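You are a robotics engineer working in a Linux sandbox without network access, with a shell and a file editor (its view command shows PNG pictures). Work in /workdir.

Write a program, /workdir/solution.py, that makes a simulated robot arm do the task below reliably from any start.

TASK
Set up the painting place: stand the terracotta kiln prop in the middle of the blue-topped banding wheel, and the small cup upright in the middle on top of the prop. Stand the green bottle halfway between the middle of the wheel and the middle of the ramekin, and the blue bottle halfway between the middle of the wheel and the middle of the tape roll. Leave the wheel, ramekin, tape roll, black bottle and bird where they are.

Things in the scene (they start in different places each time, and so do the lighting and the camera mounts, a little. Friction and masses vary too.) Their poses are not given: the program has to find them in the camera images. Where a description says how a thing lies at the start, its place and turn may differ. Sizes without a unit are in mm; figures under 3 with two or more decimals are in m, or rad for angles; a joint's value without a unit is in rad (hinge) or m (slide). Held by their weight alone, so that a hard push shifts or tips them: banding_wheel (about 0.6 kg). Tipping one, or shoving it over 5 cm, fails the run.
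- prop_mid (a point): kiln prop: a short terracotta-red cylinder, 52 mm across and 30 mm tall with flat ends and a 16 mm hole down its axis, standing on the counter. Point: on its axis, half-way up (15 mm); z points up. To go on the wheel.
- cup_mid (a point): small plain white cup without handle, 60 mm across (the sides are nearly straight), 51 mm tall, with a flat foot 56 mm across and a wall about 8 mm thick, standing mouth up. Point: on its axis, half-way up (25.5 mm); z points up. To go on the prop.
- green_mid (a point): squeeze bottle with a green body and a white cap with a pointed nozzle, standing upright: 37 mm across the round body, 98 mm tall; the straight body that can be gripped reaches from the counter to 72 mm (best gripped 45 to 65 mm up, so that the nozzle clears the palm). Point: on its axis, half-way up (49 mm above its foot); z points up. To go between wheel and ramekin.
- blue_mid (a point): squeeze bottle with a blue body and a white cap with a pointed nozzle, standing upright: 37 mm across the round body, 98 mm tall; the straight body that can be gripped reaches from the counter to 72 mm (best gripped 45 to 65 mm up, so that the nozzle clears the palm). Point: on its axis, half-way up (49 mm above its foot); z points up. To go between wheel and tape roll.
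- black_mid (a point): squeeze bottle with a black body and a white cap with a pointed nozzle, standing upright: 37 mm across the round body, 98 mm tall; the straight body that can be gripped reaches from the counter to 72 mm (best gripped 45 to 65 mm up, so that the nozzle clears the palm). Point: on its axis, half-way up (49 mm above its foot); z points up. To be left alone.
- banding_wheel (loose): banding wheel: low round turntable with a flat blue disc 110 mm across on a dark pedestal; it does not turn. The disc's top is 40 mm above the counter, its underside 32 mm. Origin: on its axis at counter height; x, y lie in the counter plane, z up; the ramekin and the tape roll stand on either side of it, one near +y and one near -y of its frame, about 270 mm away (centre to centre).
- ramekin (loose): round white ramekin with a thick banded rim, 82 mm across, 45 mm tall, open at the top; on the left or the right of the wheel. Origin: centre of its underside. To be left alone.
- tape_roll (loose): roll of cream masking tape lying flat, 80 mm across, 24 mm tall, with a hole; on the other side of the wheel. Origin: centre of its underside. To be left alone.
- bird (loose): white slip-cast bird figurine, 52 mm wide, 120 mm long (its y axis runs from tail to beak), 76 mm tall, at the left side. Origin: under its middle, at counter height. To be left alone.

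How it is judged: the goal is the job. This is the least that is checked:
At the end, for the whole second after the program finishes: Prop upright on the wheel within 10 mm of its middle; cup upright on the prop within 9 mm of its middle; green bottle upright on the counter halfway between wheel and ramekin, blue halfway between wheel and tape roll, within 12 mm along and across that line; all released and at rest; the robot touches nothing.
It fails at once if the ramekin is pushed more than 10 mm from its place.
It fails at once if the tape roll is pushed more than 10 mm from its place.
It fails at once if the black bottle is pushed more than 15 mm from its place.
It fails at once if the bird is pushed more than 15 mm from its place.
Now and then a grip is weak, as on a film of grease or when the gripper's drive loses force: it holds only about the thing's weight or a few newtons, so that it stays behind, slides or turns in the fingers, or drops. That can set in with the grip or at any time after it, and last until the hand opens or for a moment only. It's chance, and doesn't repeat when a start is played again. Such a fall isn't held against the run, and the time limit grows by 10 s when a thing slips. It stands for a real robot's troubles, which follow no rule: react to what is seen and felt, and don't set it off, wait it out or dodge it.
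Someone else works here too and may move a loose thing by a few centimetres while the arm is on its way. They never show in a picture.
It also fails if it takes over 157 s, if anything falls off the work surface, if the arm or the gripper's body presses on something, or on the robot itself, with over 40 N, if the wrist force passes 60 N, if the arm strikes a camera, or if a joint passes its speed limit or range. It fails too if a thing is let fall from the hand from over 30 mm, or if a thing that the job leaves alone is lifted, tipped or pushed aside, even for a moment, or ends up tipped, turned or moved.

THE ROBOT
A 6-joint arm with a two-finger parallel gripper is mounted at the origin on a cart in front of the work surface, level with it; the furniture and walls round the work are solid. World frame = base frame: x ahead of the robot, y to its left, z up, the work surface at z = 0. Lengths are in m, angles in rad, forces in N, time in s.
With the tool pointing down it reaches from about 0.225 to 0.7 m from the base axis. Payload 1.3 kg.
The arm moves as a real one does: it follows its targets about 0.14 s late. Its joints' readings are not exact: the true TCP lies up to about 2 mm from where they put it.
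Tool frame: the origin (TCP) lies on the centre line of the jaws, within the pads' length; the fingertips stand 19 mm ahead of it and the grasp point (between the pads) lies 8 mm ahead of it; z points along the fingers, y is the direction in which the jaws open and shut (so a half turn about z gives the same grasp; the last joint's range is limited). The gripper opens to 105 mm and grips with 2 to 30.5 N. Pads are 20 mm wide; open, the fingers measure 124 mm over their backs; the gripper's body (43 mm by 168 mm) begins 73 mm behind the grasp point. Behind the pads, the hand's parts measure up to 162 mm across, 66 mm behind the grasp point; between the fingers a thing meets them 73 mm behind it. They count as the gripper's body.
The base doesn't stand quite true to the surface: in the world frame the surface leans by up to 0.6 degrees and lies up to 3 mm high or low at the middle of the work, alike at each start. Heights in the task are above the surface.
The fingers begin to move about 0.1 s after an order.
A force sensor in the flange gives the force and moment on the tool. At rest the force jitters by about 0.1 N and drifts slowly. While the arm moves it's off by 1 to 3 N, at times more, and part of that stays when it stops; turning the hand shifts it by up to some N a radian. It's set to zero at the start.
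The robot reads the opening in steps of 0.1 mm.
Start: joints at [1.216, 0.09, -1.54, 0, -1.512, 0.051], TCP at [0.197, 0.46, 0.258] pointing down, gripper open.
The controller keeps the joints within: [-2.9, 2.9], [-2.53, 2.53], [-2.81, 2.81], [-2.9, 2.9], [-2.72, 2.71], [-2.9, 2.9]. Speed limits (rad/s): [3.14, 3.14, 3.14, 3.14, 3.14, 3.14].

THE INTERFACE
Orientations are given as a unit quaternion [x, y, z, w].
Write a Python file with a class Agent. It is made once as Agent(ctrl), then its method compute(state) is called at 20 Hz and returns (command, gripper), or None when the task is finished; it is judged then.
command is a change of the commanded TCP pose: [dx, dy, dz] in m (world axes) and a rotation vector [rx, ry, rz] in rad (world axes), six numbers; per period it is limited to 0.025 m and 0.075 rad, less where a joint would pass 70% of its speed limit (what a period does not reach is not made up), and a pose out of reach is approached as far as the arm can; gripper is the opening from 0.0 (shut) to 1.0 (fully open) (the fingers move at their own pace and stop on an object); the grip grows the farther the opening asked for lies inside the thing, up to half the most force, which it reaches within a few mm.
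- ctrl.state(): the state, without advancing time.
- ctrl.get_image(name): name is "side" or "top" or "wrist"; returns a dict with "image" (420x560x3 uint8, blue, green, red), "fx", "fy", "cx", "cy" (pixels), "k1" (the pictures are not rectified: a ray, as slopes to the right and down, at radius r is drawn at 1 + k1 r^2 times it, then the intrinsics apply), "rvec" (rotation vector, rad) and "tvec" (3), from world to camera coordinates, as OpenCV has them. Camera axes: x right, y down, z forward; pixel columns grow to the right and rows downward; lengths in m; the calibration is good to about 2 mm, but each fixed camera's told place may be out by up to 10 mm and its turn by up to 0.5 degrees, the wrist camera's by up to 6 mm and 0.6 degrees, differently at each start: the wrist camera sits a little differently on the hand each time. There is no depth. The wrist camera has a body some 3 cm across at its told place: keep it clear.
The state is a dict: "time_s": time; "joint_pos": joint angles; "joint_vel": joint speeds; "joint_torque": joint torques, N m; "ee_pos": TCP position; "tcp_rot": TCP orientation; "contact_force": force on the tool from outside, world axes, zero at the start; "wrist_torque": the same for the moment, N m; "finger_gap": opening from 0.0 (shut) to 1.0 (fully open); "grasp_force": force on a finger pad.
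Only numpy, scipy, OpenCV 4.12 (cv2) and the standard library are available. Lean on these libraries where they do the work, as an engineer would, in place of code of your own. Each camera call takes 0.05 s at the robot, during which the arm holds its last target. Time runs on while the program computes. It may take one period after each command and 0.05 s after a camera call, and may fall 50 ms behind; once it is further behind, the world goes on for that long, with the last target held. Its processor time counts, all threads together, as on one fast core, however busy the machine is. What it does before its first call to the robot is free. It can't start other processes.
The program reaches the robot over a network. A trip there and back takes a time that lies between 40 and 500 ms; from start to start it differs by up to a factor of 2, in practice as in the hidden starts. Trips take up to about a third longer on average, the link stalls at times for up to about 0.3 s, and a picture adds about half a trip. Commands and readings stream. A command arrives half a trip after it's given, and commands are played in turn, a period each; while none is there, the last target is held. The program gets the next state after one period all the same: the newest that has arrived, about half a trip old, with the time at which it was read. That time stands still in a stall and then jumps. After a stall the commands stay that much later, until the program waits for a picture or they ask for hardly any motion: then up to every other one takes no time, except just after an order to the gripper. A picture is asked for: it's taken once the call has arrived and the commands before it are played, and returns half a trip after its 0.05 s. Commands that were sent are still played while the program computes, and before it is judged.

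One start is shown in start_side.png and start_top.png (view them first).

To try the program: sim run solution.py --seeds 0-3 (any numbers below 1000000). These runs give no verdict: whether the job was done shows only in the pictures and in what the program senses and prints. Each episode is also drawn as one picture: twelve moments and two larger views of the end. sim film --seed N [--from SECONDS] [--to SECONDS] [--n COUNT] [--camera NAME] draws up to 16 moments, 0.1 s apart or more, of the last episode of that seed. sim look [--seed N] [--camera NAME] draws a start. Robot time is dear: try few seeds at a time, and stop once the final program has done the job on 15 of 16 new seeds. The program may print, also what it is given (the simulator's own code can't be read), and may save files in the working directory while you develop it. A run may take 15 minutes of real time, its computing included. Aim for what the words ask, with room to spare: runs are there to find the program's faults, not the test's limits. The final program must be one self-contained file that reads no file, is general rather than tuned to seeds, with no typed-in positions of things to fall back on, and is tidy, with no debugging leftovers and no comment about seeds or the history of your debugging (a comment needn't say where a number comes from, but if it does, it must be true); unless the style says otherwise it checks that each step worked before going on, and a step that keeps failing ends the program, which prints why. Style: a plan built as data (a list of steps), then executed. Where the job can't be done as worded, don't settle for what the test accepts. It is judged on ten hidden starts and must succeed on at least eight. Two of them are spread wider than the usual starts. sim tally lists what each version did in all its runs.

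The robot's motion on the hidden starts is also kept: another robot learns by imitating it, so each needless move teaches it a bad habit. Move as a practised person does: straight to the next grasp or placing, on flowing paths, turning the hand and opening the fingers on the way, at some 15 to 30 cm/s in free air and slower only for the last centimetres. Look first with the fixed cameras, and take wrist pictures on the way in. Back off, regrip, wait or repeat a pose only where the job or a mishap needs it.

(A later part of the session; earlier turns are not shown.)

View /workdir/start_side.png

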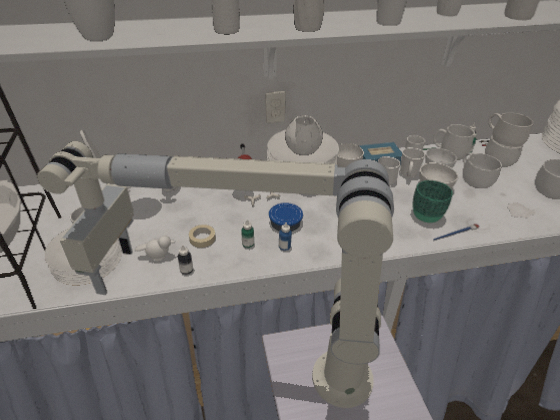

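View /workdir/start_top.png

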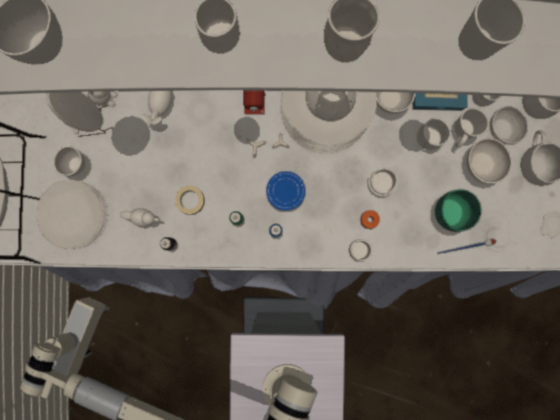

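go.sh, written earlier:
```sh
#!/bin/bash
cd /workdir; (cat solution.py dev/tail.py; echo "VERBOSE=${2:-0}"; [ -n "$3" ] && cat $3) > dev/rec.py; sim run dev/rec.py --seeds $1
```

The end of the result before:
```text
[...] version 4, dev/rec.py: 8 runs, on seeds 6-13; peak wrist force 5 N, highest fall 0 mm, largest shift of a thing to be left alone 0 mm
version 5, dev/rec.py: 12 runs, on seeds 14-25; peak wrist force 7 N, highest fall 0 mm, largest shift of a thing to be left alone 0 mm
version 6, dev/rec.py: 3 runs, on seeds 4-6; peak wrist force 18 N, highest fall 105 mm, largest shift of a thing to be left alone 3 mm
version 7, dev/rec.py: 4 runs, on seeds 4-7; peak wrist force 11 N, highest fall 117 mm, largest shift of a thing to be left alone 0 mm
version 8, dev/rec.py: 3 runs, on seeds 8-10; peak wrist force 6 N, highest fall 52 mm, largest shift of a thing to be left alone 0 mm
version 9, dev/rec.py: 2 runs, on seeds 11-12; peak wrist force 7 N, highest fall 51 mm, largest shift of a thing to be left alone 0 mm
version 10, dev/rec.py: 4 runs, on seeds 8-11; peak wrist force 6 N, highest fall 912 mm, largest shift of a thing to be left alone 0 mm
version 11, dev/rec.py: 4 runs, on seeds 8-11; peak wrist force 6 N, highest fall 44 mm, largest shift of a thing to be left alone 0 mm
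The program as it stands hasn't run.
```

```bash
cd /workdir && sed -n 328,435p solution.py
```

```bash
cd /workdir && sed -n 700,1000p solution.py
```

```bash
cd /workdir && sed -n 1000,1400p solution.py
```

```text
        """Change the parameters x, each by about its spread at most, to put pixels on edges."""
        pixels = pixels_at(x)
        offsets, found = self.nearest_edges(pixels, normals, reach)
        slopes = np.column_stack([((pixels_at(x + step) - pixels) * normals).sum(axis=1) / 0.01
                                  for step in np.diag(spread) * 0.01])
        matrix = np.vstack([slopes[found], np.eye(len(x))])
        target = np.r_[offsets[found], np.zeros(len(x))]
        fit = least_squares(lambda d: matrix @ d - target, np.zeros(len(x)), lambda d: matrix.copy(),
                            loss="soft_l1", f_scale=reach / 6, xtol=1e-3, ftol=1e-3, max_nfev=8)
        return x + fit.x * spread

    def outline(self, shape, foot, axis):
        """The visible edges of a thing: world points, pixels and normals."""
        frame = frame_along(axis)
        points, tangents = shape.outline((self.eye - foot) @ frame)
        points = foot + points @ frame.T
        return (points, *self.project_edges(points, tangents @ frame.T))

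    def share_in_view(self, thing):
        return self.shows(self.outline(thing.shape, thing.foot, thing.axis)[1]).mean()

    def scan(self, shape, foot, axis, shifts, fine=False):
        """How well the outline lies along the picture's edges, for each shift of the thing."""
        points, _, normals = self.outline(shape, foot, axis)
        points, (nx, ny) = points[::2], normals[::2].T
        pixels = self.project(points + shifts[:, None])
        seen = self.shows(pixels)
        found = sample(self.fine_edges, pixels) if fine else sample(self.coarse_edges, pixels / 2)
        agreement = found[..., 0] * (nx * nx - ny * ny) + found[..., 1] * 2 * nx * ny
        return (agreement * seen).sum(axis=1) / (seen.sum(axis=1) + 0.25 * len(points))

    def refine(self, name, foot, axis, moves, turns=()):
        """Fit a thing's outline by shifts along `moves` and turns about `turns`; with its score."""
        shape, moves, turns = SHAPES[name], np.array(moves), np.reshape(turns, (-1, 3))
        spread = np.r_[np.full(len(moves), 0.004), np.full(len(turns), 0.1)]
        for reach in (5, 3, 2):
            points, _, normals = self.outline(shape, foot, axis)
            pivot = foot + axis * shape.height / 2

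            def moved(x, points):
                turn = cv2.Rodrigues(x[len(moves):] @ turns)[0]
                return pivot + (points - pivot) @ turn.T + x[:len(moves)] @ moves

            x = self.snap(lambda x: self.project(moved(x, points)), normals, 0 * spread, spread, reach)
            foot, head = moved(x, np.array([foot, foot + axis]))
            axis = head - foot
        thing = Thing(name, foot, axis, seen_close=True)
        return self.score(thing), thing

    def score(self, thing):
        """Share of the visible outline that lies on an edge; 0 if the colour is wrong."""
        _, pixels, normals = self.outline(thing.shape, thing.foot, thing.axis)
        seen = self.shows(pixels)
        if seen.mean() < 0.2 or not self.colour_fits(thing):
            return 0.0
        tolerance = max(1.2, 0.0007 * self.focal[0] / np.linalg.norm(thing.middle - self.eye))
        offsets, found = self.nearest_edges(pixels, normals, round(tolerance + 1))
        # A true edge also runs the same way as the outline.
        along = normals[:, ::-1] * (-1, 1)
        on_edge = pixels + normals * offsets[:, None]
        a, b, c, d = sample(self.soft, on_edge + np.stack([normals, -normals, along, -along]))
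        aligned = np.linalg.norm(c - d, axis=1) < 0.6 * np.linalg.norm(a - b, axis=1)
        return (found & aligned & (np.abs(offsets) < tolerance)).sum() / (seen.sum() + 0.08 * len(seen))

    def colours_at(self, thing, points):
        """White-balanced colours of those of the thing's own points that can be seen."""
        frame = frame_along(thing.axis)
        points = points[thing.shape.visible(points, (self.eye - thing.foot) @ frame)]
        pixels = self.project(thing.foot + points @ frame.T).round().astype(int).clip(0, np.subtract(self.open.shape, 1)[::-1])
        columns, rows = pixels.T
        return self.soft[rows, columns][self.open[rows, columns] > 0] / self.white

    def colour_fits(self, thing):
        paint, white = self.colours_at(thing, thing.shape.paint), self.colours_at(thing, thing.shape.white)
        if len(paint) < 3 or len(white) and max(h.mean() for h in hue_strengths(white).values()) > 0.35:
            return False
        hues = {hue: strength.mean() for hue, strength in hue_strengths(paint).items()}
        if thing.name in HUES:
            return hues[HUES[thing.name]] > 0.25
        shade = np.percentile(paint, 25)
        return max(hues.values()) < 0.25 and (shade < 0.4 if thing.name == "black" else shade > 0.2)

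    def refit(self, thing):
        return self.refine(thing.name, thing.foot, thing.axis, FLAT, [] if thing.upright else [UP])

    def search(self, *arguments, **options):
        return best_of(self.fits(*arguments, **options))

    def fits(self, name, guesses, shifts, moves, turns=(), tries=4):
        """The likeliest fits of a thing from guesses (foot, axis), each tried at all the shifts."""
        shape = SHAPES[name]
        scores = np.array([self.scan(shape, foot, axis, shifts) for foot, axis in guesses])
        near = grid(*[span(0.005, 0.001)] * 2) @ np.array(moves[:2])
        fits = [self.refine(name, *guesses[0], moves, turns)]
        while len(fits) <= tries and best_of(fits)[0] < SURE_FIT:
            i, k = np.unravel_index(scores.argmax(), scores.shape)
            foot, axis = guesses[i][0] + shifts[k], guesses[i][1]
            foot = foot + near[self.scan(shape, foot, axis, near, fine=True).argmax()]
            fits.append(self.refine(name, foot, axis, moves, turns))
            scores[i, np.linalg.norm(shifts - shifts[k], axis=1) < 0.006] = -1
        return fits


def flat_shifts(reach, step):
    return grid(span(reach, step), span(reach, step), [0.0])


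def calibrate_wrist(shot, tcp, tool, opening):
```

```text
            yield self.command(self.pose)
        return until()

    def follow(self, path, landing_speed=0.1, opening=None, brake_if=lambda: False, halt_if=lambda: False):
        """Follow a path, taking up `opening` on the way; tells whether its end was reached."""
        poses = timed(path, landing_speed)
        for i, pose in enumerate(poses):
            if halt_if():
                return False
            if brake_if():
                for ahead in i - 1 + np.cumsum([0.8, 0.6, 0.4, 0.2]):
                    yield self.command(np.array([np.interp(ahead, range(len(poses)), c) for c in poses.T]))
                return False
            if opening is not None and i >= 0.6 * len(poses):
                self.opening = opening
            yield self.command(pose)
        return True

    def back_off(self, rise):
        """Take back at once whatever the target leads the hand by downwards, and rise a little."""
        height = max(self.pose[2], self.state["ee_pos"][2]) + rise
        while self.pose[2] < height - 1e-6:
            yield self.command(self.pose + np.r_[0, 0, min(0.012, height - self.pose[2]), 0, 0])


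# --------------------------------------------------------------------------------------- job

Goal = namedtuple("Goal", "kind of tolerance")      # "on" one thing, "between" two, or "aside"
Step = namedtuple("Step", "action name goal")

JOB = {"prop": Goal("on", ("wheel",), 0.006),
       "cup": Goal("on", ("prop",), 0.006),
       "green": Goal("between", ("wheel", "ramekin"), 0.008),
       "blue": Goal("between", ("wheel", "tape"), 0.008)}
ASIDE = Goal("aside", (), np.inf)

# Where the black bottle crowds a bottle's spot: the gap kept to it, and the most that is given way.
BOTTLE_GAP, MOST_GIVEN = 0.004, 0.01


def raised(pose, height):
    return pose + np.r_[0, 0, height, 0, 0]


def carries(thing, things):
    """Whether one of the things stands on this one."""
    return any(distance(other.middle, thing.middle) < thing.shape.radius and other.foot[2] > thing.top - 0.005
               for other in things.values())


class Agent:
    def __init__(self, ctrl):
        self.ctrl = ctrl
        self.arm = None
        self.script = self.run()
        self.held = None            # the thing in the hand, in the tool frame
        self.held_gap = 0.0
        self.held_at = None         # where the hand was when last it surely held the thing
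        self.exit_height = 0.0      # the TCP rises straight to here before it moves sideways
        self.top_error = np.zeros(3)

    def compute(self, state):
        if self.arm is None:
            self.arm = Arm(state)
        self.arm.state = state
        if self.held and self.arm.gap > EMPTY_GAP + 0.008:
            self.held_at = state["ee_pos"]
        return next(self.script, None)

    def run(self):
        failures = Counter()
        try:
            self.look_round()
            while True:
                try:
                    for step in self.make_plan():
                        yield from getattr(self, step.action)(step.name, step.goal)
                    print("The painting place is set up.")
                    return
                except Mishap as mishap:
                    failures[step.name] += 1
                    print(f"{step.action} {step.name}: {mishap}")
                    if failures[step.name] > MAX_TRIES:
                        raise GiveUp(f"{step.action} {step.name} keeps failing: {mishap}")
        except GiveUp as reason:
            print(f"Stopped: {reason}.")

    # ---- planning

    def halfway(self, goal):
        return np.mean([self.things[other].foot for other in goal.of], axis=0)

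    def spot(self, name, goal, room_wanted=0.04):
        """Where the thing's foot belongs."""
        if goal.kind == "on":
            base = self.things[goal.of[0]]
            return base.foot + UP * base.shape.height
        if goal.kind == "between":
            spot, black = self.halfway(goal), self.things["black"].foot
            lacking = 2 * BOTTLE.radius + BOTTLE_GAP - distance(spot, black)
            return spot + unit(spot - black) * np.clip(lacking, 0, MOST_GIVEN)
        spots = grid(np.arange(0.4, 0.6, 0.02), np.arange(-0.3, 0.36, 0.02), [0.0])
        kept = [(*self.halfway(g)[:2], 0.03, 0) for g in JOB.values() if g.kind == "between"]
        columns = np.vstack([self.columns(without=[name]), kept])
        room = (distance(spots[:, None], columns) - columns[:, 2]).min(axis=1) - SHAPES[name].radius
        here = self.arm.pose if self.held else self.things[name].foot
        return spots[np.argmin(distance(spots, here) + 10 * (room_wanted - room).clip(0))]

    def columns(self, without=(), things=None):
        others = np.array(self.clutter) + np.r_[self.top_error[:2], 0, 0]
        return np.vstack([others] + [thing.columns() for name, thing in (things or self.things).items()
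                                     if name not in without])

    def in_place(self, name):
        thing, goal = self.things[name], JOB[name]
        spot = self.spot(name, goal)
        return (thing.upright and distance(thing.foot, spot) < goal.tolerance and abs(thing.foot[2] - spot[2]) < 0.01
                and all(self.in_place(other) for other in goal.of if other in JOB))

    def in_the_way(self, name, goal, spot, things):
        """Whether another of the things to be moved leaves no room to stand this one on the spot."""
        columns = [c for other in JOB if other != name and other not in goal.of for c in things[other].columns()]
        return any(distance(c, spot) < c[2] + SHAPES[name].radius + 0.012 and c[3] > spot[2] - 0.005 for c in columns)

    def make_plan(self):
        """The steps still to do, in the order that needs the least travel and has the most room."""
        todo = [(name, goal) for name, goal in JOB.items() if not self.in_place(name)]
        extras = [[]] + [[(name, ASIDE)] for name, _ in todo]
        for options in (extras[:1], extras[1:]):
            orders = [extra + list(order) for extra in options for order in itertools.permutations(todo)]
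            costs = [self.cost_of(order) for order in orders]
            if costs and np.isfinite(min(costs)):
                return [Step(action, name, goal) for name, goal in orders[np.argmin(costs)]
                        for action in ("pick", "place")] + [Step("inspect", "all", None)]
        raise GiveUp("the things block each other in every order")

    def cost_of(self, order):
        things, hand, cost = dict(self.things), self.arm.pose, 0.0
        for i, (name, goal) in enumerate(order):
            thing = things[name]
            spot = self.spot(name, goal)
            if goal.kind == "on" and goal.of[0] in JOB:
                if goal.of[0] in [later for later, _ in order[i:]]:
                    return np.inf
                spot = things[goal.of[0]].foot + UP * SHAPES[goal.of[0]].height
            if carries(thing, things) or self.in_the_way(name, goal, spot, things):
                return np.inf
            columns = self.columns([name], things)
            for foot in (thing.foot, spot):
                room = (distance(columns, foot) - columns[:, 2])[columns[:, 3] > foot[2] + 0.01]
                cost += 2 * (thing.shape.radius + 0.04 - room).clip(0).sum()
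            cost += distance(hand, thing.foot)
            cost += 0.05 * (name == "cup") * (len(order) - 1 - i)       # carry little past the stack
            things[name], hand = Thing(name, spot), spot
        return cost

    def grasp_pose(self, thing, next_yaw=0.0):
        """The grasp with room for the hand that needs the least turning; with that room and its cost.

        A thing that has fallen over is taken with the hand leaning towards its top.
        """
        lean, shape = lean_of(thing.axis), thing.shape
        if thing.upright:
            options = grid(span(2.6, np.pi / 36), [0.0], [shape.grip])
        elif lean > 2.7:
            options = grid(span(2.6, np.pi / 12), [-np.pi / 4, np.pi / 4], [shape.height / 2])
        else:
            heading = np.arctan2(thing.axis[1], thing.axis[0])
            leans = np.unique(np.radians([-15, 0, 15, 30, 45, 55]).clip(None, lean))
            grips = np.unique(np.clip([0.022, 0.032, 0.042], None, shape.grip))
            options = np.array([(heading + k * np.pi, -a if k else a, grip) for k, a, grip in grid([-1, 0, 1], leans, grips)])
        poses = np.c_[thing.foot + thing.axis * options[:, 2:], options[:, :2]]
        tools = hand_rotation(poses)
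        poses[:, :3] -= tools @ GRASP_POINT
        points = hand_points(self.opening_for(thing.name), not thing.upright)
        gaps = clearances(poses, points, self.columns([thing.name]))
        left_to_turn = np.arccos((-tools[:, :, 2] @ thing.axis).clip(-1, 1))
        cost = crowding(gaps) + awkwardness(poses) + 0.15 * left_to_turn ** 2 + 0.5 * (left_to_turn > STEEPEST_LEAN)
        cost += 0.04 * (poses[:, 3] - self.arm.pose[3]) ** 2 + 0.03 * (poses[:, 3] - next_yaw) ** 2 - options[:, 2]
        best = cost.argmin()
        return poses[best], gaps[best], cost[best]

    def place_pose(self, spot, best_yaw, weight):
        """The hand pose that stands the held thing upright on the spot, with room to let go."""
        pitch = self.standing_pitch()
        poses = grid([0.0], [0.0], [0.0], best_yaw + span(2.6, np.pi / 36), [pitch])
        poses[:, :3] = spot - hand_rotation(poses) @ self.held.foot
        columns = self.columns([self.held.name])
        columns = columns[columns[:, 3] > spot[2] + 0.002]
        points = hand_points(self.opening_for(self.held.name), abs(pitch) > 0.1)
        cost = crowding(clearances(poses, points, columns))
        cost += awkwardness(poses) + weight * (poses[:, 3] - best_yaw) ** 2
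        return poses[(cost + 0.03 * (poses[:, 3] - self.arm.pose[3]) ** 2).argmin()]

    def standing_pitch(self):
        """The hand's pitch at which the held thing is upright."""
        return np.arctan2(-self.held.axis[0], -self.held.axis[2])

    def opening_for(self, name):
        return 2 * SHAPES[name].radius + JAW_MARGIN

    def route(self, end, opening=0.0):
        """A short path to the pose that clears everything and carries a load over the bare counter."""
        start = self.arm.pose
        opening = max(self.arm.gap, self.arm.opening, opening)
        points = self.moving_points(opening, max(abs(start[4]), abs(end[4])) > 0.1)
        columns = self.columns([self.held.name] if self.held else [])
        climbing = self.exit_height > start[2]
        level = max(self.exit_height + 0.02 * climbing, min(start[2], end[2]))
        sideways = np.r_[np.cross(unit((end - start)[:3] * (1, 1, 0)), UP), 0, 0]
        length = distance(start, end)
        best = (np.inf, None)
        for rise, swing in sorted(grid([0, 0.02, 0.04, 0.07, 0.11], [0, -0.05, 0.05, -0.1, 0.1]).tolist(),
                                  key=lambda option: 2 * option[0] + abs(option[1])):
            cost = 2 * rise + abs(swing)
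            if cost >= best[0] or abs(swing) > length / 2:
                continue
            waypoints, cuts = [start], []
            if climbing or level + rise > start[2]:
                waypoints.append(raised(start, level + rise - start[2]))
                cuts.append(0.035 + rise / 2)
            if swing or rise:
                for share in (0.3, 0.7):
                    via = waypoints[min(1, len(waypoints) - 1)] if share < 0.5 else end
                    middle = start + share * (end - start) + swing * sideways
                    waypoints.append(raised(middle, max(level + rise, (via[2] + middle[2]) / 2) - middle[2]))
                    cuts.append(0.15)
            path = rounded_path(waypoints + [end], np.resize(cuts or [0.0], 9))
            probe = path[::6]
            away = probe[(distance(probe, start) > 0.01) | (probe[:, 2] >= level)]
            if len(away):
                cost += 3 * crowding(clearances(away, points, columns).min())
            if self.held:
                over = (distance(probe[:, None], columns) < columns[:, 2] + self.held.shape.radius).any(axis=0)
                cost += 0.06 * over.sum() + 5 * max(min(0.39, start[0], end[0]) - probe[:, 0].min(), 0)
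            cost += 5 * max(probe[:, 0].max() - max(0.6, start[0], end[0]), 0)
            if cost < best[0]:
                best = (cost, path)
        self.exit_height = 0.0
        return best[1]

    def descent(self, target, back, least):
        """A path that lines up with the target, `least` or more along `back` from it, and goes straight in."""
        start, leaning = self.arm.pose, abs(target[4]) > 0.1
        points = self.moving_points(self.opening_for(self.held.name) if self.held else self.arm.opening, leaning)
        columns = self.columns([self.held.name] if self.held else [])
        columns = columns[columns[:, 3] > (target[:3] + points @ hand_rotation(target).T)[:, 2].min() + 0.003]
        wanted = min(CLEARANCE / 2, clearances(target, points, columns)[0] - 0.0005)
        farthest = max((start - target)[:3] @ back, 0)
        for offset in np.linspace(min(least, farthest / 2), farthest, 6):
            path = rounded_path([start, target + np.r_[back * offset, 0, 0], target], 0.02)
            if clearances(path[::3], points, columns).min() >= wanted:
                break
        return path

    def moving_points(self, opening, leaning):
        """Points over the hand and its load, in the tool frame."""
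        load = [solid_points(self.held.shape, self.held.foot, self.held.axis)] if self.held else []
        return np.vstack([hand_points(opening, leaning)] + load)

    def clear_above(self, pose, opening, name):
        """The pose, raised as far as it takes for the hand and its load to clear all but the named thing."""
        poses = np.array([raised(pose, height) for height in np.arange(0, 0.15, 0.005)])
        gaps = clearances(poses, self.moving_points(opening, abs(pose[4]) > 0.1), self.columns([name]))
        return poses[np.argmax(gaps >= CLEARANCE)]

    # ---- looking

    def look_round(self):
        """Survey the counter from above and calibrate the wrist camera, before the arm moves."""
        survey = Survey(self.ctrl.get_image("top"))
        self.things, self.clutter = survey.things, survey.columns
        shot, state = self.ctrl.get_image("wrist"), self.arm.state
        tool = Rotation.from_quat(state["tcp_rot"]).as_matrix()
        self.correction = calibrate_wrist(shot, state["ee_pos"], tool, self.arm.gap)
        view = View(shot, self.correction)
        self.mount = view.rotation @ tool, (view.eye - state["ee_pos"]) @ tool
        self.top_errors = []

    def wrist_view(self, opening):
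        """A wrist picture with the fingers masked, and the hand's pose when it was taken."""
        view = View(self.ctrl.get_image("wrist"), self.correction)
        view.tool = view.rotation.T @ self.mount[0]
        view.tcp = view.eye - view.tool @ self.mount[1]
        for side in (-1, 1):
            finger = grid([-0.01, 0.01], side * (opening / 2 + np.array([0.001, 0.01])), [FINGERTIP, -0.06])
            carriage = grid([-0.02, 0.015], side * (opening / 2 + np.array([0, 0.04])), [-0.058, -0.08])
            view.cover(view.tcp + finger @ view.tool.T)
            view.cover(view.tcp + carriage @ view.tool.T)
        return view

    def measure(self, view, name, reach=0.06, flattest=0.9):
        """Find a thing near where it was, standing or lying as it did; tells whether it was found.

        A line of sight more than `flattest` from the vertical gives too poor a place.
        """
        old = self.things[name]
        if view.share_in_view(old) < (0.25 if name in HUES else 0.35) or lean_of(unit(view.eye - old.foot)) > flattest:
            return False
        turns = [] if old.upright else [UP]
        score, new = view.search(name, [(old.foot, old.axis)], flat_shifts(reach, 0.003), FLAT, turns, 2)
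```

```text
        score, new = view.search(name, [(old.foot, old.axis)], flat_shifts(reach, 0.003), FLAT, turns, 2)
        if score < SURE_FIT:
            centre = new if score > 0.3 else old
            second = view.search(name, [(centre.foot, centre.axis)], flat_shifts(0.015, 0.0015), FLAT, turns, 2)
            score, new = best_of([(score, new), second])
        expected = old.seen_close and distance(new.foot, old.foot) < 0.005
        if score < (EXPECTED_FIT if expected else LEAST_FIT) or self.overlaps(new):
            return False
        error = new.foot - old.foot + self.top_error
        if not old.seen_close and np.linalg.norm(error) < TOP_CAMERA_ERROR:
            # The top camera's error is much the same for all that it alone has seen.
            self.top_errors.append(error)
            change = np.median(self.top_errors, axis=0) - self.top_error
            self.top_error = self.top_error + change
            for thing in self.things.values():
                if not thing.seen_close:
                    thing.foot = thing.foot + change
        self.things[name] = new
        return True

    def overlaps(self, thing):
        """Whether the thing would share its space with another."""
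        return any(distance(thing.middle, other.middle) < 0.6 * max(thing.shape.radius, other.shape.radius)
                   and abs(thing.foot[2] - other.foot[2]) < 0.015 for name, other in self.things.items()
                   if name != thing.name and not (self.held and name == self.held.name))

    def measure_neighbours(self, view, place, without):
        for name, thing in list(self.things.items()):
            if (name not in without and distance(thing.foot, place) < 0.16 and not carries(thing, self.things)
                    and view.share_in_view(thing) > 0.5):
                self.measure(view, name, 0.045)

    def measure_load(self, view):
        """Find how the thing sits between the fingers, and mask it in the view."""
        name, (x, y, z) = self.held.name, view.tool.T
        foot, axis = view.tcp + view.tool @ self.held.foot, view.tool @ self.held.axis
        score, seen = view.refine(name, foot, axis, [x, z], [y])
        if score < LEAST_FIT + 0.1:
            grasp = view.tcp + view.tool @ GRASP_POINT
            turns = Rotation.from_rotvec(span(1.5, 0.15)[:, None] * y)
            guesses = list(zip(grasp + turns.apply(foot - grasp), turns.apply(axis)))
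            shifts = grid(span(0.018, 0.003), np.arange(-0.009, 0.046, 0.003)) @ np.array([x, z])
            score, seen = best_of([(score + 0.05, seen), view.search(name, guesses, shifts, [x, z], [y], 6)])
        if score >= LEAST_FIT:
            foot, axis = (seen.foot - view.tcp) @ view.tool, seen.axis @ view.tool
            if np.linalg.norm(foot - self.held.foot) < 0.004 and axis @ self.held.axis > np.cos(0.06):
                foot = self.held.foot + (1, 0, 0) * (foot + axis * seen.shape.grip - self.held.foot
                                                     - self.held.axis * seen.shape.grip)
                axis = self.held.axis
            self.held = Thing(name, foot, axis)
        view.cover(view.tcp + solid_points(self.held.shape, self.held.foot, self.held.axis) @ view.tool.T)

    def candidates(self, view, name, centre, reach):
        """Fits of a thing within reach of a spot: standing or lying, on the counter or on the stack."""
        shape, shifts, fits = SHAPES[name], flat_shifts(0.04, 0.004), []
        others = [thing for thing in self.things.values() if thing.name != name]

        def search(floors):
            fits.append(view.search(name, [(floor, UP) for floor in floors], shifts, FLAT, tries=6))
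            if name == "cup":
                upturned = [(floor + UP * shape.height, -UP) for floor in floors]
                fits.append(view.search(name, upturned, shifts, FLAT, tries=6))
            if name in JOB and best_of(fits)[0] < SURE_FIT:
                lying = [(floor + UP * shape.radius - axis * shape.height / 2, axis)
                         for floor in floors for axis in ring(1, 0, 24 if name == "cup" else 60)]
                fits.extend(view.fits(name, lying, shifts, FLAT, [UP], tries=25))
                # It may also lie propped against something.
                thing = best_of(fits)[1]
                if not thing.upright:
                    score, thing = view.refine(name, thing.foot, thing.axis, np.eye(3), [UP, np.cross(UP, thing.axis)])
                    fits.append((score - 0.15, thing))

        for base in others:
            if base.name in ("wheel", "prop") and name in JOB and distance(base.foot, centre) < reach:
                search([base.foot + UP * base.shape.height])
        fits = [(score, thing) for score, thing in fits if any(carries(base, {name: thing}) for base in others)]
        view = copy.copy(view)
        view.open = view.open.copy()
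        for thing in others:
            view.cover(solid_points(thing.shape, thing.foot, thing.axis))
        tiles = centre * (1, 1, 0) + flat_shifts(reach - 0.04, 0.08)
        pixels = view.project(tiles[:, None] + shifts + UP * shape.radius)
        likely = view.shows(pixels) & ((tiles[:, None] + shifts)[..., 0] > WORK_AREA[0, 0])
        if name in HUES:
            likely &= sample(hue_strengths(view.soft / view.white)[HUES[name]], pixels) > 0.5
        if (likely.sum(axis=1) > 2).any():
            search(tiles[likely.sum(axis=1) > 2])
        return [(score, thing) for score, thing in fits if score > EXPECTED_FIT and not self.overlaps(thing)
                and (thing.foot[2] > 0.035 or view.share_in_view(thing) > 0.5)]

    def find_again(self, name, place):
        """Look for a thing from above where it was lost, then along the counter.

        A doubtful match counts only if a second view agrees: the hand's shadow moves with the hand.
        """
        xs, ys = WORK_AREA
        sweep = sorted(np.linspace(ys[0] + 0.15, ys[1] - 0.15, 4), key=lambda y: abs(y - place[1]))
        for x, y, height in [(*place[:2], 0.22)] + [(xs.mean(), y, 0.28) for y in sweep]:
            pose = np.array([np.clip(x - 0.04, 0.33, 0.55), y, height, np.clip(self.arm.pose[3], -0.5, 0.5), 0])
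            yield from self.arm.follow(self.route(pose, FULL_OPENING), opening=FULL_OPENING)
            view = self.wrist_view(FULL_OPENING)
            fits = self.candidates(view, name, np.array([x, y, 0]), 0.16)
            if not fits:
                continue
            score, thing = best_of(fits)
            if score < 0.55 or not (thing.upright or name in HUES):
                # From a little to one side, a lying cup also shows which end is its mouth.
                aside = thing.middle + 0.09 * unit(thing.axis * (1, 1, 0) + (0, 0.01, 0))
                pose[:3] = np.clip(aside[0] - 0.08, 0.3, 0.55), aside[1], 0.2
                yield from self.arm.follow(self.route(pose))
                first, view = view, self.wrist_view(FULL_OPENING)
                fits += self.candidates(view, name, thing.middle, 0.08)
                fits = [(min(score for score, _ in pair), best_of(pair)[1])
                        for pair in ([v.refit(thing) for v in (first, view)] for _, thing in fits)
                        if distance(pair[0][1].middle, pair[1][1].middle) < 0.01]
                score, thing = best_of(fits + [(0, None)])
            if score > EXPECTED_FIT:
                self.things[name] = thing
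                self.measure_neighbours(view, thing.middle, [name])
                return
        raise GiveUp(f"the {name} cannot be found")

    # ---- steps

    def pick(self, name, goal):
        arm, opening = self.arm, self.opening_for(name)
        grasp = self.grasp_pose(self.things[name])[0]
        shape = self.things[name].shape
        standoff = max(shape.height - shape.grip + 0.045, 0.085)
        hover = grasp - np.r_[hand_rotation(grasp)[:, 2] * standoff, 0, 0]
        hover = self.clear_above(hover, opening, name)
        yield from arm.follow(self.route(hover, opening), opening=opening)

        view = self.wrist_view(opening)
        if not self.measure(view, name, flattest=np.pi / 2):
            yield from self.find_again(name, self.things[name].middle)
            raise Mishap("it was not where it had been seen")
        thing = self.things[name]
        self.measure_neighbours(view, thing.foot, [name])
        grasp, room, _ = self.grasp_pose(thing, next_yaw=arm.pose[3])
        if room < 0.003:
            raise GiveUp(f"there is no room for the hand round the {name}")

        path = self.descent(grasp, -hand_rotation(grasp)[:, 2], standoff)
        level = arm.lift_force
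        self.exit_height = thing.top + FINGERTIP + 0.005
        arrived = yield from arm.follow(path, 0.04, halt_if=lambda: arm.lift_force - level > BUMP_FORCE)
        if not arrived:
            yield from arm.back_off(0.01)
            raise Mishap("the hand met something on the way down")

        arm.opening = 0.0
        gripped = yield from arm.wait(2.0, lambda: arm.state["grasp_force"] > 1.5 and arm.gap < 2 * shape.radius + 0.003
                                      or arm.gap < EMPTY_GAP)
        if not gripped or arm.gap < 2 * shape.radius - 0.006:
            arm.opening = opening
            yield from arm.wait(0.4)
            raise Mishap("the fingers did not close on it")
        tool = hand_rotation(grasp)
        self.held = Thing(name, (thing.foot - grasp[:3]) @ tool, thing.axis @ tool)
        self.held_gap = 2 * shape.radius

    def grip_changed(self):
        return abs(self.arm.gap - self.held_gap) > 0.003

    def check_grip(self):
        """If the fingers have moved, let them settle and make sure that they still hold the thing."""
        if self.grip_changed():
            yield from self.arm.wait(0.35, lambda: self.arm.gap < EMPTY_GAP)
            self.held_gap = self.arm.gap
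        if self.arm.gap < EMPTY_GAP:
            yield from self.recover_load()

    def carry(self, spot, goal, height, setback):
        """Bring the load to that height over the spot, short of it by `setback`; returns the view from there."""
        arm, best_yaw, weight = self.arm, 0.0, 0.02
        if goal.kind == "between":
            # With the jaws along the line, the camera sees both of its ends.
            line = self.things[goal.of[0]].foot - self.things[goal.of[1]].foot
            best_yaw, weight = np.arctan(-line[0] / line[1]), 0.4
        while True:
            if abs(self.standing_pitch()) > STEEPEST_LEAN + 0.1:
                yield from self.lay_down()
                raise Mishap("it had to be laid down for a better grasp")
            hover = raised(self.place_pose(spot, best_yaw, weight), height)
            if goal.kind == "between" and abs(hover[4]) < 0.2:
                hover[3] = np.clip(hover[3], best_yaw - 0.3, best_yaw + 0.3)
            hover[:2] -= setback * hand_rotation(hover)[:2, 0]
            hover = self.clear_above(hover, arm.gap, self.held.name)
            arrived = yield from arm.follow(self.route(hover), brake_if=self.grip_changed)
            yield from self.check_grip()
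            view = self.wrist_view(arm.gap)
            self.measure_load(view)
            if arrived and abs(self.standing_pitch() - arm.pose[4]) < 0.15:
                return view

    def place(self, name, goal):
        arm, spot = self.arm, self.spot(name, goal)
        crowded = goal.kind == "between" and distance(spot, self.things["black"].foot) < 0.06
        needed = (*goal.of, "black") if crowded else goal.of
        # The hand stops short where its load would hide what must be seen; if that fails, it looks from higher up.
        height = 0.075 if goal.kind == "between" else 0.05
        for look in ((height, 0.05 if crowded else 0.008 * (name == "cup")), (height + 0.07, 0.05)):
            view = yield from self.carry(spot, goal, *look)
            seen = [self.measure(view, other) for other in needed]
            if all(seen) or abs(arm.pose[4]) > 0.2:     # a leaning hand may look away from them
                break
        self.measure_neighbours(view, spot, [name, *needed])
        if goal.kind != "aside":
            spot = self.spot(name, goal)
            if distance(spot, self.things["black"].foot) < 2 * BOTTLE.radius + BOTTLE_GAP / 2:
                yield from self.place(name, ASIDE)
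                raise GiveUp(f"the black bottle stands where the {name} one belongs")
            ready = all(self.in_place(other) for other in goal.of if other in JOB)
            if not ready or self.in_the_way(name, goal, spot, self.things):
                yield from self.place(name, ASIDE)
                raise Mishap("its spot is not ready for it")
        if crowded and distance(spot, self.halfway(goal)) > 0.001:
            print(f"To clear the black bottle, the {name} one stands "
                  f"{1000 * distance(spot, self.halfway(goal)):.0f} mm from halfway.")
        while not (yield from self.set_down(self.place_pose(spot, arm.pose[3], 0.1))):
            pass

        yield from self.release(Thing(name, spot, seen_close=True))
        if goal.kind != "aside" and not self.in_place(name):
            raise Mishap("it did not end up on its spot")

    def lay_down(self):
        """Lay a thing that cannot be stood up from this grasp on open counter, turned to suit the next."""
        arm, held = self.arm, self.held
        middle = self.spot(held.name, ASIDE, room_wanted=0.09) + UP * held.shape.radius
        pitch = self.standing_pitch() - np.sign(self.standing_pitch()) * np.pi / 2
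        options = []
        for yaw in span(2.1, 0.3):
            tool = hand_rotation([0, 0, 0, yaw, pitch])
            pose = np.r_[middle - tool @ held.middle, yaw, pitch]
            thing = Thing(held.name, pose[:3] + tool @ held.foot, tool @ held.axis, seen_close=True)
            gap = clearances(pose, hand_points(self.opening_for(held.name), True), self.columns([held.name]))
            options.append((self.grasp_pose(thing)[2] + (crowding(gap) + awkwardness(pose))[0], pose, thing))
        _, pose, thing = min(options, key=lambda option: option[0])
        yield from arm.follow(self.route(self.clear_above(raised(pose, 0.05), arm.gap, held.name)),
                              brake_if=self.grip_changed)
        yield from self.check_grip()
        while not (yield from self.set_down(pose)):
            pass
        yield from self.release(thing)

    def release(self, thing):
        """Open the fingers and see whether the thing stays as it was put."""
        arm, name = self.arm, thing.name
        self.things[name], self.held = thing, None
        arm.opening = self.opening_for(name) - 0.006
        yield from arm.wait(0.2)
        self.exit_height = thing.top + FINGERTIP + 0.012
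        if not self.measure(self.wrist_view(arm.opening), name, 0.015):
            yield from self.find_again(name, thing.middle)

    def set_down(self, target):
        """Lower the load to the pose, and on until it is felt to stand."""
        arm, level = self.arm, self.arm.lift_force

        def bumped():
            return arm.lift_force - level > BUMP_FORCE

        def standing():
            height = arm.state["ee_pos"][2] - target[2]
            return bumped() or height < 0.002 and arm.lift_force - level > TOUCH_FORCE or height < -0.006

        path = self.descent(raised(target, -PRESS), UP, 0.025)
        arrived = yield from arm.follow(path, 0.02, brake_if=self.grip_changed, halt_if=bumped)
        while arrived and not standing() and not self.grip_changed():
            lead = arm.state["ee_pos"][2] - arm.pose[2]
            yield arm.command(raised(arm.pose, -np.clip(PRESS - lead, 0.00005, 0.0005)))
        if bumped():
            yield from arm.back_off(0)
        elif self.grip_changed():
            yield from self.check_grip()
            self.measure_load(self.wrist_view(arm.gap))
            return False
        return True

    def recover_load(self):
        """The fingers are empty: find where the thing went."""
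        name, self.held = self.held.name, None
        self.arm.opening = self.opening_for(name)
        self.exit_height = max(self.exit_height, SHAPES[name].height + FINGERTIP + 0.012)
        left_behind = distance(self.things[name].middle, self.held_at) < 0.025
        yield from self.arm.wait(0.3 * left_behind)
        if not (left_behind and self.measure(self.wrist_view(self.arm.opening), name, 0.03)):
            yield from self.find_again(name, 0.7 * self.held_at + 0.3 * self.arm.pose[:3])
        raise Mishap("it slipped from the fingers")

    def inspect(self, *_):
        """Draw back to where the whole place is in view, and check it."""
        wheel = self.things["wheel"].foot
        pose = np.array([wheel[0] - 0.05, wheel[1], 0.25, np.clip(self.arm.pose[3], -0.3, 0.3), 0])
        yield from self.arm.follow(self.route(pose))
        view = self.wrist_view(self.arm.opening)
        for name in ("wheel", "ramekin", "tape"):
            self.measure(view, name, 0.045)
        for name in ("cup", "green", "blue"):
            if not self.measure(view, name, 0.045):
                yield from self.find_again(name, self.things[name].foot)
                raise Mishap(f"the {name} was not seen on its spot")
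        for name in ("wheel", "ramekin", "tape"):
            if not self.things[name].seen_close:
                yield from self.find_again(name, self.things[name].foot)
        wrong = [name for name in JOB if not self.in_place(name)]
        if wrong:
            raise Mishap(f"the {wrong[0]} is not on its spot")
```

```bash
cd /workdir && cp solution.py dev/v_before_tidy.py && python3 - <<'E'
s=open('solution.py').read()
def rep(a,b):
    global s
    assert s.count(a)==1,(a,s.count(a))
    s=s.replace(a,b)
rep("""        pixels = self.project(thing.foot + points @ frame.T).round().astype(int).clip(0, np.subtract(self.open.shape, 1)[::-1])
        columns, rows = pixels.T
""","""        pixels = self.project(thing.foot + points @ frame.T).round().astype(int)
        columns, rows = pixels.clip(0, np.subtract(self.open.shape, 1)[::-1]).T
""")
rep("""            options = np.array([(heading + k * np.pi, -a if k else a, grip) for k, a, grip in grid([-1, 0, 1], leans, grips)])
""","""            options = np.array([(heading + half_turns * np.pi, -pitch if half_turns else pitch, grip)
                                for half_turns, pitch, grip in grid([-1, 0, 1], leans, grips)])
""")
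rep("""        self.top_error = np.zeros(3)

""","""        self.things = {}
        self.clutter = []           # columns over the obstacles that only the top camera locates
        self.top_errors = []        # how far from its surveyed place each thing was found
        self.top_error = np.zeros(3)
        self.correction = None      # of the wrist camera's told pose
        self.mount = None           # the wrist camera's turn and place on the hand

""")
rep("""        self.top_errors = []

    def wrist_view""","""
    def wrist_view""")
open('solution.py','w').write(s)
E
awk 'length>120{print FILENAME": "FNR": "length}' solution.py; python3 -m pyflakes solution.py 2>&1 | head; python3 - <<'E'
import re,ast,collections
s=open('/workdir/solution.py').read()
t=ast.parse(s)
names=set()
for n in ast.walk(t):
    if isinstance(n,(ast.FunctionDef,ast.ClassDef)): names.add(n.name)
    if isinstance(n,ast.Name) and isinstance(n.ctx,ast.Store): names.add(n.id)
    if isinstance(n,ast.alias): names.add(n.asname or n.name)
    if isinstance(n,ast.Attribute) and isinstance(n.ctx,ast.Store): names.add(n.attr)
print([n for n in names if len(re.findall(r'\b'+n+r'\b',s))<2])
E
grep -n -i "seed\|debug\|todo\b" solution.py
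```

```bash
cd /workdir && for s in 130 102 32; do dev/go.sh $s-$s 1 | grep -v drawn; done
```

```text
['Agent', 'compute']
831:        todo = [(name, goal) for name, goal in JOB.items() if not self.in_place(name)]
832:        extras = [[]] + [[(name, ASIDE)] for name, _ in todo]
834:            orders = [extra + list(order) for extra in options for order in itertools.permutations(todo)]
```

```text
seed 130: ran (38.61 s, 0.53 s of it while the program computed)
  peaks (forces smoothed over 0.04 s; joint_speed as a share of its limit): {'wrist_N': 7.28, 'joint_speed': 0.29}; upsets: ['kiln_prop was moved 34 mm at 1.6 s']
  printed:
      2.5    see prop True 0.9 [28.9 10.4  0. ] pic 2
      2.5    see black True 0.74 [-0.  -7.3  0. ] pic 2
      2.5    see ramekin True 0.68 [3.4 5.6 0. ] pic 2
      0.0   4.5 pick prop [414.5 205.9  26.   11.    0. ] gap 50.5
      5.6    see prop True 0.9 [-1.2 -3.9  0. ] pic 3
    place prop: it slipped from the fingers
      6.6    see prop True 0.88 [-0.1  0.2  0. ] pic 4
      6.6    see black True 0.87 [-0.   0.2  0. ] pic 4
      6.6    see ramekin True 0.61 [-0.2 -0.2  0. ] pic 4
      5.6   8.2 pick prop [413.3 202.1  26.    6.    0. ] gap 51.4
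      9.7    load [-1.2  0.   0. ] [0. 0. 0.] False pic 5
      9.7    see wheel True 0.87 [-1.5 -3.2  0. ] pic 5
      9.7    see cup True 0.6 [-0.8 -7.2  0. ] pic 5
     11.0   down [451.4  24.6  66.    7.1  -0. ] dz 0.6 cmd -2.1 F 5.6 grip 15.3
     11.2    see prop True 0.91 [1.6 0.1 0. ] pic 6
     12.7    see cup True 0.67 [0.5 0.7 0. ] pic 7
     12.7    see tape True 0.81 [-1.2 -1.9  0. ] pic 7
     11.2  14.3 pick cup [ 513.6 -111.4   36.     1.     0. ] gap 57.9
     15.5    load [-0.8  0.   0. ] [0. 0. 0.] False pic 8
     15.5    see prop True 0.81 [ 0.6 -0.8  0. ] pic 8
     16.8   down [453.2  23.7 106.    2.1  -0. ] dz 0.7 cmd -2.1 F 6.0 grip 15.3
     17.0    see cup True 0.63 [ 2.1 -0.3  0. ] pic 9
     18.8    see blue True 0.57 [-0.6  0.   0. ] pic 10
     18.8    see tape True 0.84 [ 0.4 -0.6  0. ] pic 10
     17.0  20.5 pick blue [ 387.3 -179.6   60.   -19.     0. ] gap 36.2
     21.5    see blue True 0.53 [-1.1  1.   0. ] pic 11
    place blue: it slipped from the fingers
     22.2    see blue True 0.64 [ 0.1 -0.   0. ] pic 12
     22.2    see tape True 0.9 [0.1 0.1 0. ] pic 12
     21.5  23.9 pick blue [ 386.3 -178.6   60.   -14.     0. ] gap 36.0
     25.0    load [-0.5  0.   0. ] [0. 0. 0.] False pic 13
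     25.0    see wheel True 0.79 [ 0.5 -0.2  0. ] pic 13
     25.0    see tape True 0.88 [-0.2  0.1  0. ] pic 13
     26.5   down [ 445.6 -112.6   60.    -0.1   -0. ] dz 0.4 cmd -2.1 F 5.8 grip 15.2
     26.7    see blue True 0.71 [ 1.2 -0.   0. ] pic 14
     28.8    see green True 0.8 [-1.6 -1.2  0. ] pic 15
     28.8    see tape True 0.86 [1.1 0.6 0. ] pic 15
     26.7  30.4 pick green [ 460.1 -346.8   60.   -44.    -0. ] gap 36.2
     33.2    load [-0.6  0.   0. ] [0. 0. 0.] False pic 16
     33.2    see wheel True 0.79 [-1.  -0.5  0. ] pic 16
     33.2    see ramekin True 0.7 [ 0.8 -0.1  0. ] pic 16
     33.2    see black True 0.88 [ 0.4 -0.6  0. ] pic 16
    To clear the black bottle, the green one stands 10 mm from halfway.
     35.0   down [450.6 151.6  60.   35.6  -0. ] dz 0.3 cmd -2.1 F 3.3 grip 15.3
     35.2    see green True 0.64 [1.4 0.8 0. ] pic 17
     36.9    see wheel True 0.91 [ 1.4 -0.5  0. ] pic 18
     36.9    see tape True 0.82 [-0.9 -2.5  0. ] pic 18
     36.9    see cup True 0.78 [ 0.3 -1.4  0. ] pic 18
     36.9    see green True 0.77 [ 1.8 -2.7  0. ] pic 18
     36.9    see blue True 0.74 [ 0.2 -1.8  0. ] pic 18
    The painting place is set up.
    log 25298 cpu [0.72]
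    final {'prop': [1.3, 0.5, 0.0], 'cup': [2.4, -1.7, 0.0], 'green': [2.3, -1.5, 0.0], 'blue': [1.2, -0.3, 0.0]}
1 run
seed 102: ran (33.85 s, 0.59 s of it while the program computed)
  peaks (forces smoothed over 0.04 s; joint_speed as a share of its limit): {'wrist_N': 7.92, 'joint_speed': 0.34}; upsets: ['kiln_prop was moved 26 mm at 6.5 s']
  printed:
      2.8    see green True 0.84 [-9.2 -7.   0. ] pic 2
      2.8    see blue True 0.74 [1.  0.4 0. ] pic 2
      2.8    see tape True 0.87 [ 0.1 -2.5  0. ] pic 2
      2.8    see cup True 0.75 [1.6 1.7 0. ] pic 2
      0.0   4.9 pick green [396.8 153.   60.   46.    0. ] gap 36.0
      7.1    load [-0.1  0.   0. ] [0. 0. 0.] False pic 3
      7.1    see wheel True 0.77 [-0.2 -0.8  0. ] pic 3
      7.1    see ramekin True 0.74 [ 3.9 -6.9  0. ] pic 3
      7.1    see black True 0.91 [-3.8 -0.5  0. ] pic 3
    To clear the black bottle, the green one stands 4 mm from halfway.
      9.1   down [ 441.3 -158.6   60.   -28.5   -0. ] dz 0.6 cmd -2.3 F 3.1 grip 15.3
      9.3    see green True 0.58 [ 2.6 -1.   0. ] pic 4
     11.1    see prop True 0.89 [-27.    8.3   0. ] pic 5
     11.1    see green True 0.54 [0.1 0.5 0. ] pic 5
     11.1    see black True 0.51 [0.8 1.2 0. ] pic 5
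      9.3  13.6 pick prop [ 517.6 -147.3   26.    31.     0. ] gap 50.8
     14.8    load [-0.3  0.   0. ] [0. 0. 0.] False pic 6
     14.8    see wheel True 0.88 [-0.2  0.7  0. ] pic 6
     14.8    see green True 0.68 [-1.9 -0.6  0. ] pic 6
     14.8    see cup True 0.65 [ 0.9 -0.1  0. ] pic 6
     16.4   down [455.5 -24.8  66.   17.1  -0. ] dz 0.7 cmd -2.2 F 6.2 grip 15.3
     16.6    see prop True 0.91 [ 1.7 -0.1  0. ] pic 7
     18.3    see cup True 0.72 [-0.7  1.   0. ] pic 8
     16.6  20.1 pick cup [465.1  89.6  36.   41.    0. ] gap 58.8
     21.5    load [-0.2  0.   0. ] [0. 0. 0.] False pic 9
     21.5    see prop True 0.86 [ 0.3 -1.1  0. ] pic 9
     21.5    see green True 0.73 [-0.1 -0.2  0. ] pic 9
     23.0   down [457.5 -26.  106.   17.1   0. ] dz 0.7 cmd -2.2 F 4.0 grip 15.2
     23.2    see cup True 0.54 [ 1.4 -0.2  0. ] pic 10
     25.3    see blue True 0.75 [-0.7 -0.1  0. ] pic 11
     25.3    see tape True 0.9 [-0.9 -0.4  0. ] pic 11
     23.2  27.1 pick blue [387.1 229.4  60.   11.   -0. ] gap 36.2
     28.4    load [-0.3  0.   0. ] [0. 0. 0.] False pic 12
     28.4    see wheel True 0.8 [-1.3 -0.4  0. ] pic 12
     28.4    see tape True 0.78 [ 0.5 -0.2  0. ] pic 12
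     30.1   down [467.  108.7  60.   -3.   -0. ] dz 0.4 cmd -2.2 F 5.0 grip 15.3
     30.3    see blue True 0.65 [1.2 0.4 0. ] pic 13
     32.1    see wheel True 0.88 [ 1.3 -1.6  0. ] pic 14
     32.1    see cup True 0.72 [ 0.4 -2.3  0. ] pic 14
     32.1    see green True 0.84 [ 0.1 -1.2  0. ] pic 14
     32.1    see blue True 0.71 [ 0.8 -3.   0. ] pic 14
    The painting place is set up.
    log 74481 cpu [0.65, 0.26]
    final {'prop': [2.1, 0.9, 0.0], 'cup': [1.8, -2.5, 0.0], 'green': [1.5, -1.9, 0.0], 'blue': [1.4, -1.8, 0.0]}
1 run
seed 32: ran (31.65 s, 0.49 s of it while the program computed)
  peaks (forces smoothed over 0.04 s; joint_speed as a share of its limit): {'wrist_N': 6.48, 'joint_speed': 0.23}
  printed:
      2.3    see green True 0.76 [  0.6 -20.7   0. ] pic 2
      2.3    see black True 0.72 [ -1.2 -20.2   0. ] pic 2
      2.3    see ramekin True 0.72 [ -0.3 -17.8   0. ] pic 2
      2.3    see cup True 0.71 [-4.3 -3.5  0. ] pic 2
      0.0   4.0 pick green [390.6 257.3  60.   36.    0. ] gap 36.3
      5.9    load [-0.6  0.   0. ] [0. 0. 0.] False pic 3
      5.9    see wheel True 0.73 [-2.4 -0.7  0. ] pic 3
      5.9    see ramekin True 0.62 [2.1 1.3 0. ] pic 3
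      5.9    see black True 0.82 [ 2.1 -0.2  0. ] pic 3
      5.9    see cup True 0.79 [ 2.  -0.2  0. ] pic 3
      7.8   down [500.  129.   60.  -27.1  -0. ] dz 0.2 cmd -2.1 F 4.6 grip 15.3
      8.0    see green True 0.85 [ 1.8 -0.   0. ] pic 4
     10.8    see blue True 0.72 [-0.5 -5.8  0. ] pic 5
     10.8    see tape True 0.86 [ 0.2 -0.8  0. ] pic 5
      8.0  12.5 pick blue [ 444. -362.   60.  -39.   -0.] gap 36.3
     14.3    load [-0.8  0.   0. ] [0. 0. 0.] False pic 6
     14.3    see wheel True 0.86 [2.9 0.4 0. ] pic 6
     14.3    see tape True 0.77 [-1.9  1.5  0. ] pic 6
     14.3    see prop True 0.9 [-0.6 -0.5  0. ] pic 6
     15.8   down [ 480.6 -141.    60.    -6.3   -0. ] dz 0.4 cmd -2.1 F 5.4 grip 15.3
     16.0    see blue True 0.78 [ 1.8 -0.5  0. ] pic 7
     17.6    see prop True 0.89 [0.6 0.  0. ] pic 8
     17.6    see blue True 0.72 [1.3 0.3 0. ] pic 8
     17.6    see tape True 0.85 [0.5 0.4 0. ] pic 8
     16.0  19.2 pick prop [ 544.  -199.6   26.    -4.    -0. ] gap 52.4
     20.7    load [-1.5  0.   0. ] [0. 0. 0.] False pic 9
     20.7    see wheel True 0.83 [-2.3  0.   0. ] pic 9
     20.7    see blue True 0.71 [-3.4  0.5  0. ] pic 9
     20.7    see cup True 0.59 [0.5 0.4 0. ] pic 9
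     22.1   down [489.4  -6.2  66.   -2.9   0. ] dz 0.4 cmd -2.1 F 3.1 grip 15.3
     22.3    see prop True 0.93 [ 0.6 -0.1  0. ] pic 10
     23.7    see cup True 0.66 [-0.8 -0.3  0. ] pic 11
     23.7    see prop True 0.92 [-1.2 -0.   0. ] pic 11
     23.7    see green True 0.85 [0.1 0.4 0. ] pic 11
     23.7    see black True 0.69 [-0.5  0.4  0. ] pic 11
     22.3  25.3 pick cup [429.1 100.5  36.    6.   -0. ] gap 59.3
     26.7    load [-0.4  0.   0. ] [0. 0. 0.] False pic 12
     26.7    see prop True 0.9 [ 1.8 -0.3  0. ] pic 12
     26.7    see green True 0.85 [ 2.1 -0.5  0. ] pic 12
     26.7    see blue True 0.64 [ 0.8 -0.8  0. ] pic 12
     28.2   down [489.5  -6.4 106.    2.1  -0. ] dz 0.4 cmd -2.3 F 5.0 grip 15.2
     28.4    see cup True 0.63 [ 1.7 -0.2  0. ] pic 13
     29.8    see wheel True 0.93 [ 0.5 -1.   0. ] pic 14
     29.8    see tape True 0.8 [-3.1 -1.4  0. ] pic 14
     29.8    see cup True 0.77 [-0.7 -0.5  0. ] pic 14
     29.8    see green True 0.76 [-0.8  0.2  0. ] pic 14
     29.8    see blue True 0.7 [-1.  -0.7  0. ] pic 14
    The painting place is set up.
    log 60147 cpu [0.79, 0.2]
    final {'prop': [0.7, 0.6, 0.0], 'cup': [0.9, -0.7, 0.0], 'green': [2.7, 0.4, 0.0], 'blue': [1.7, -0.2, 0.0]}
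1 run
```

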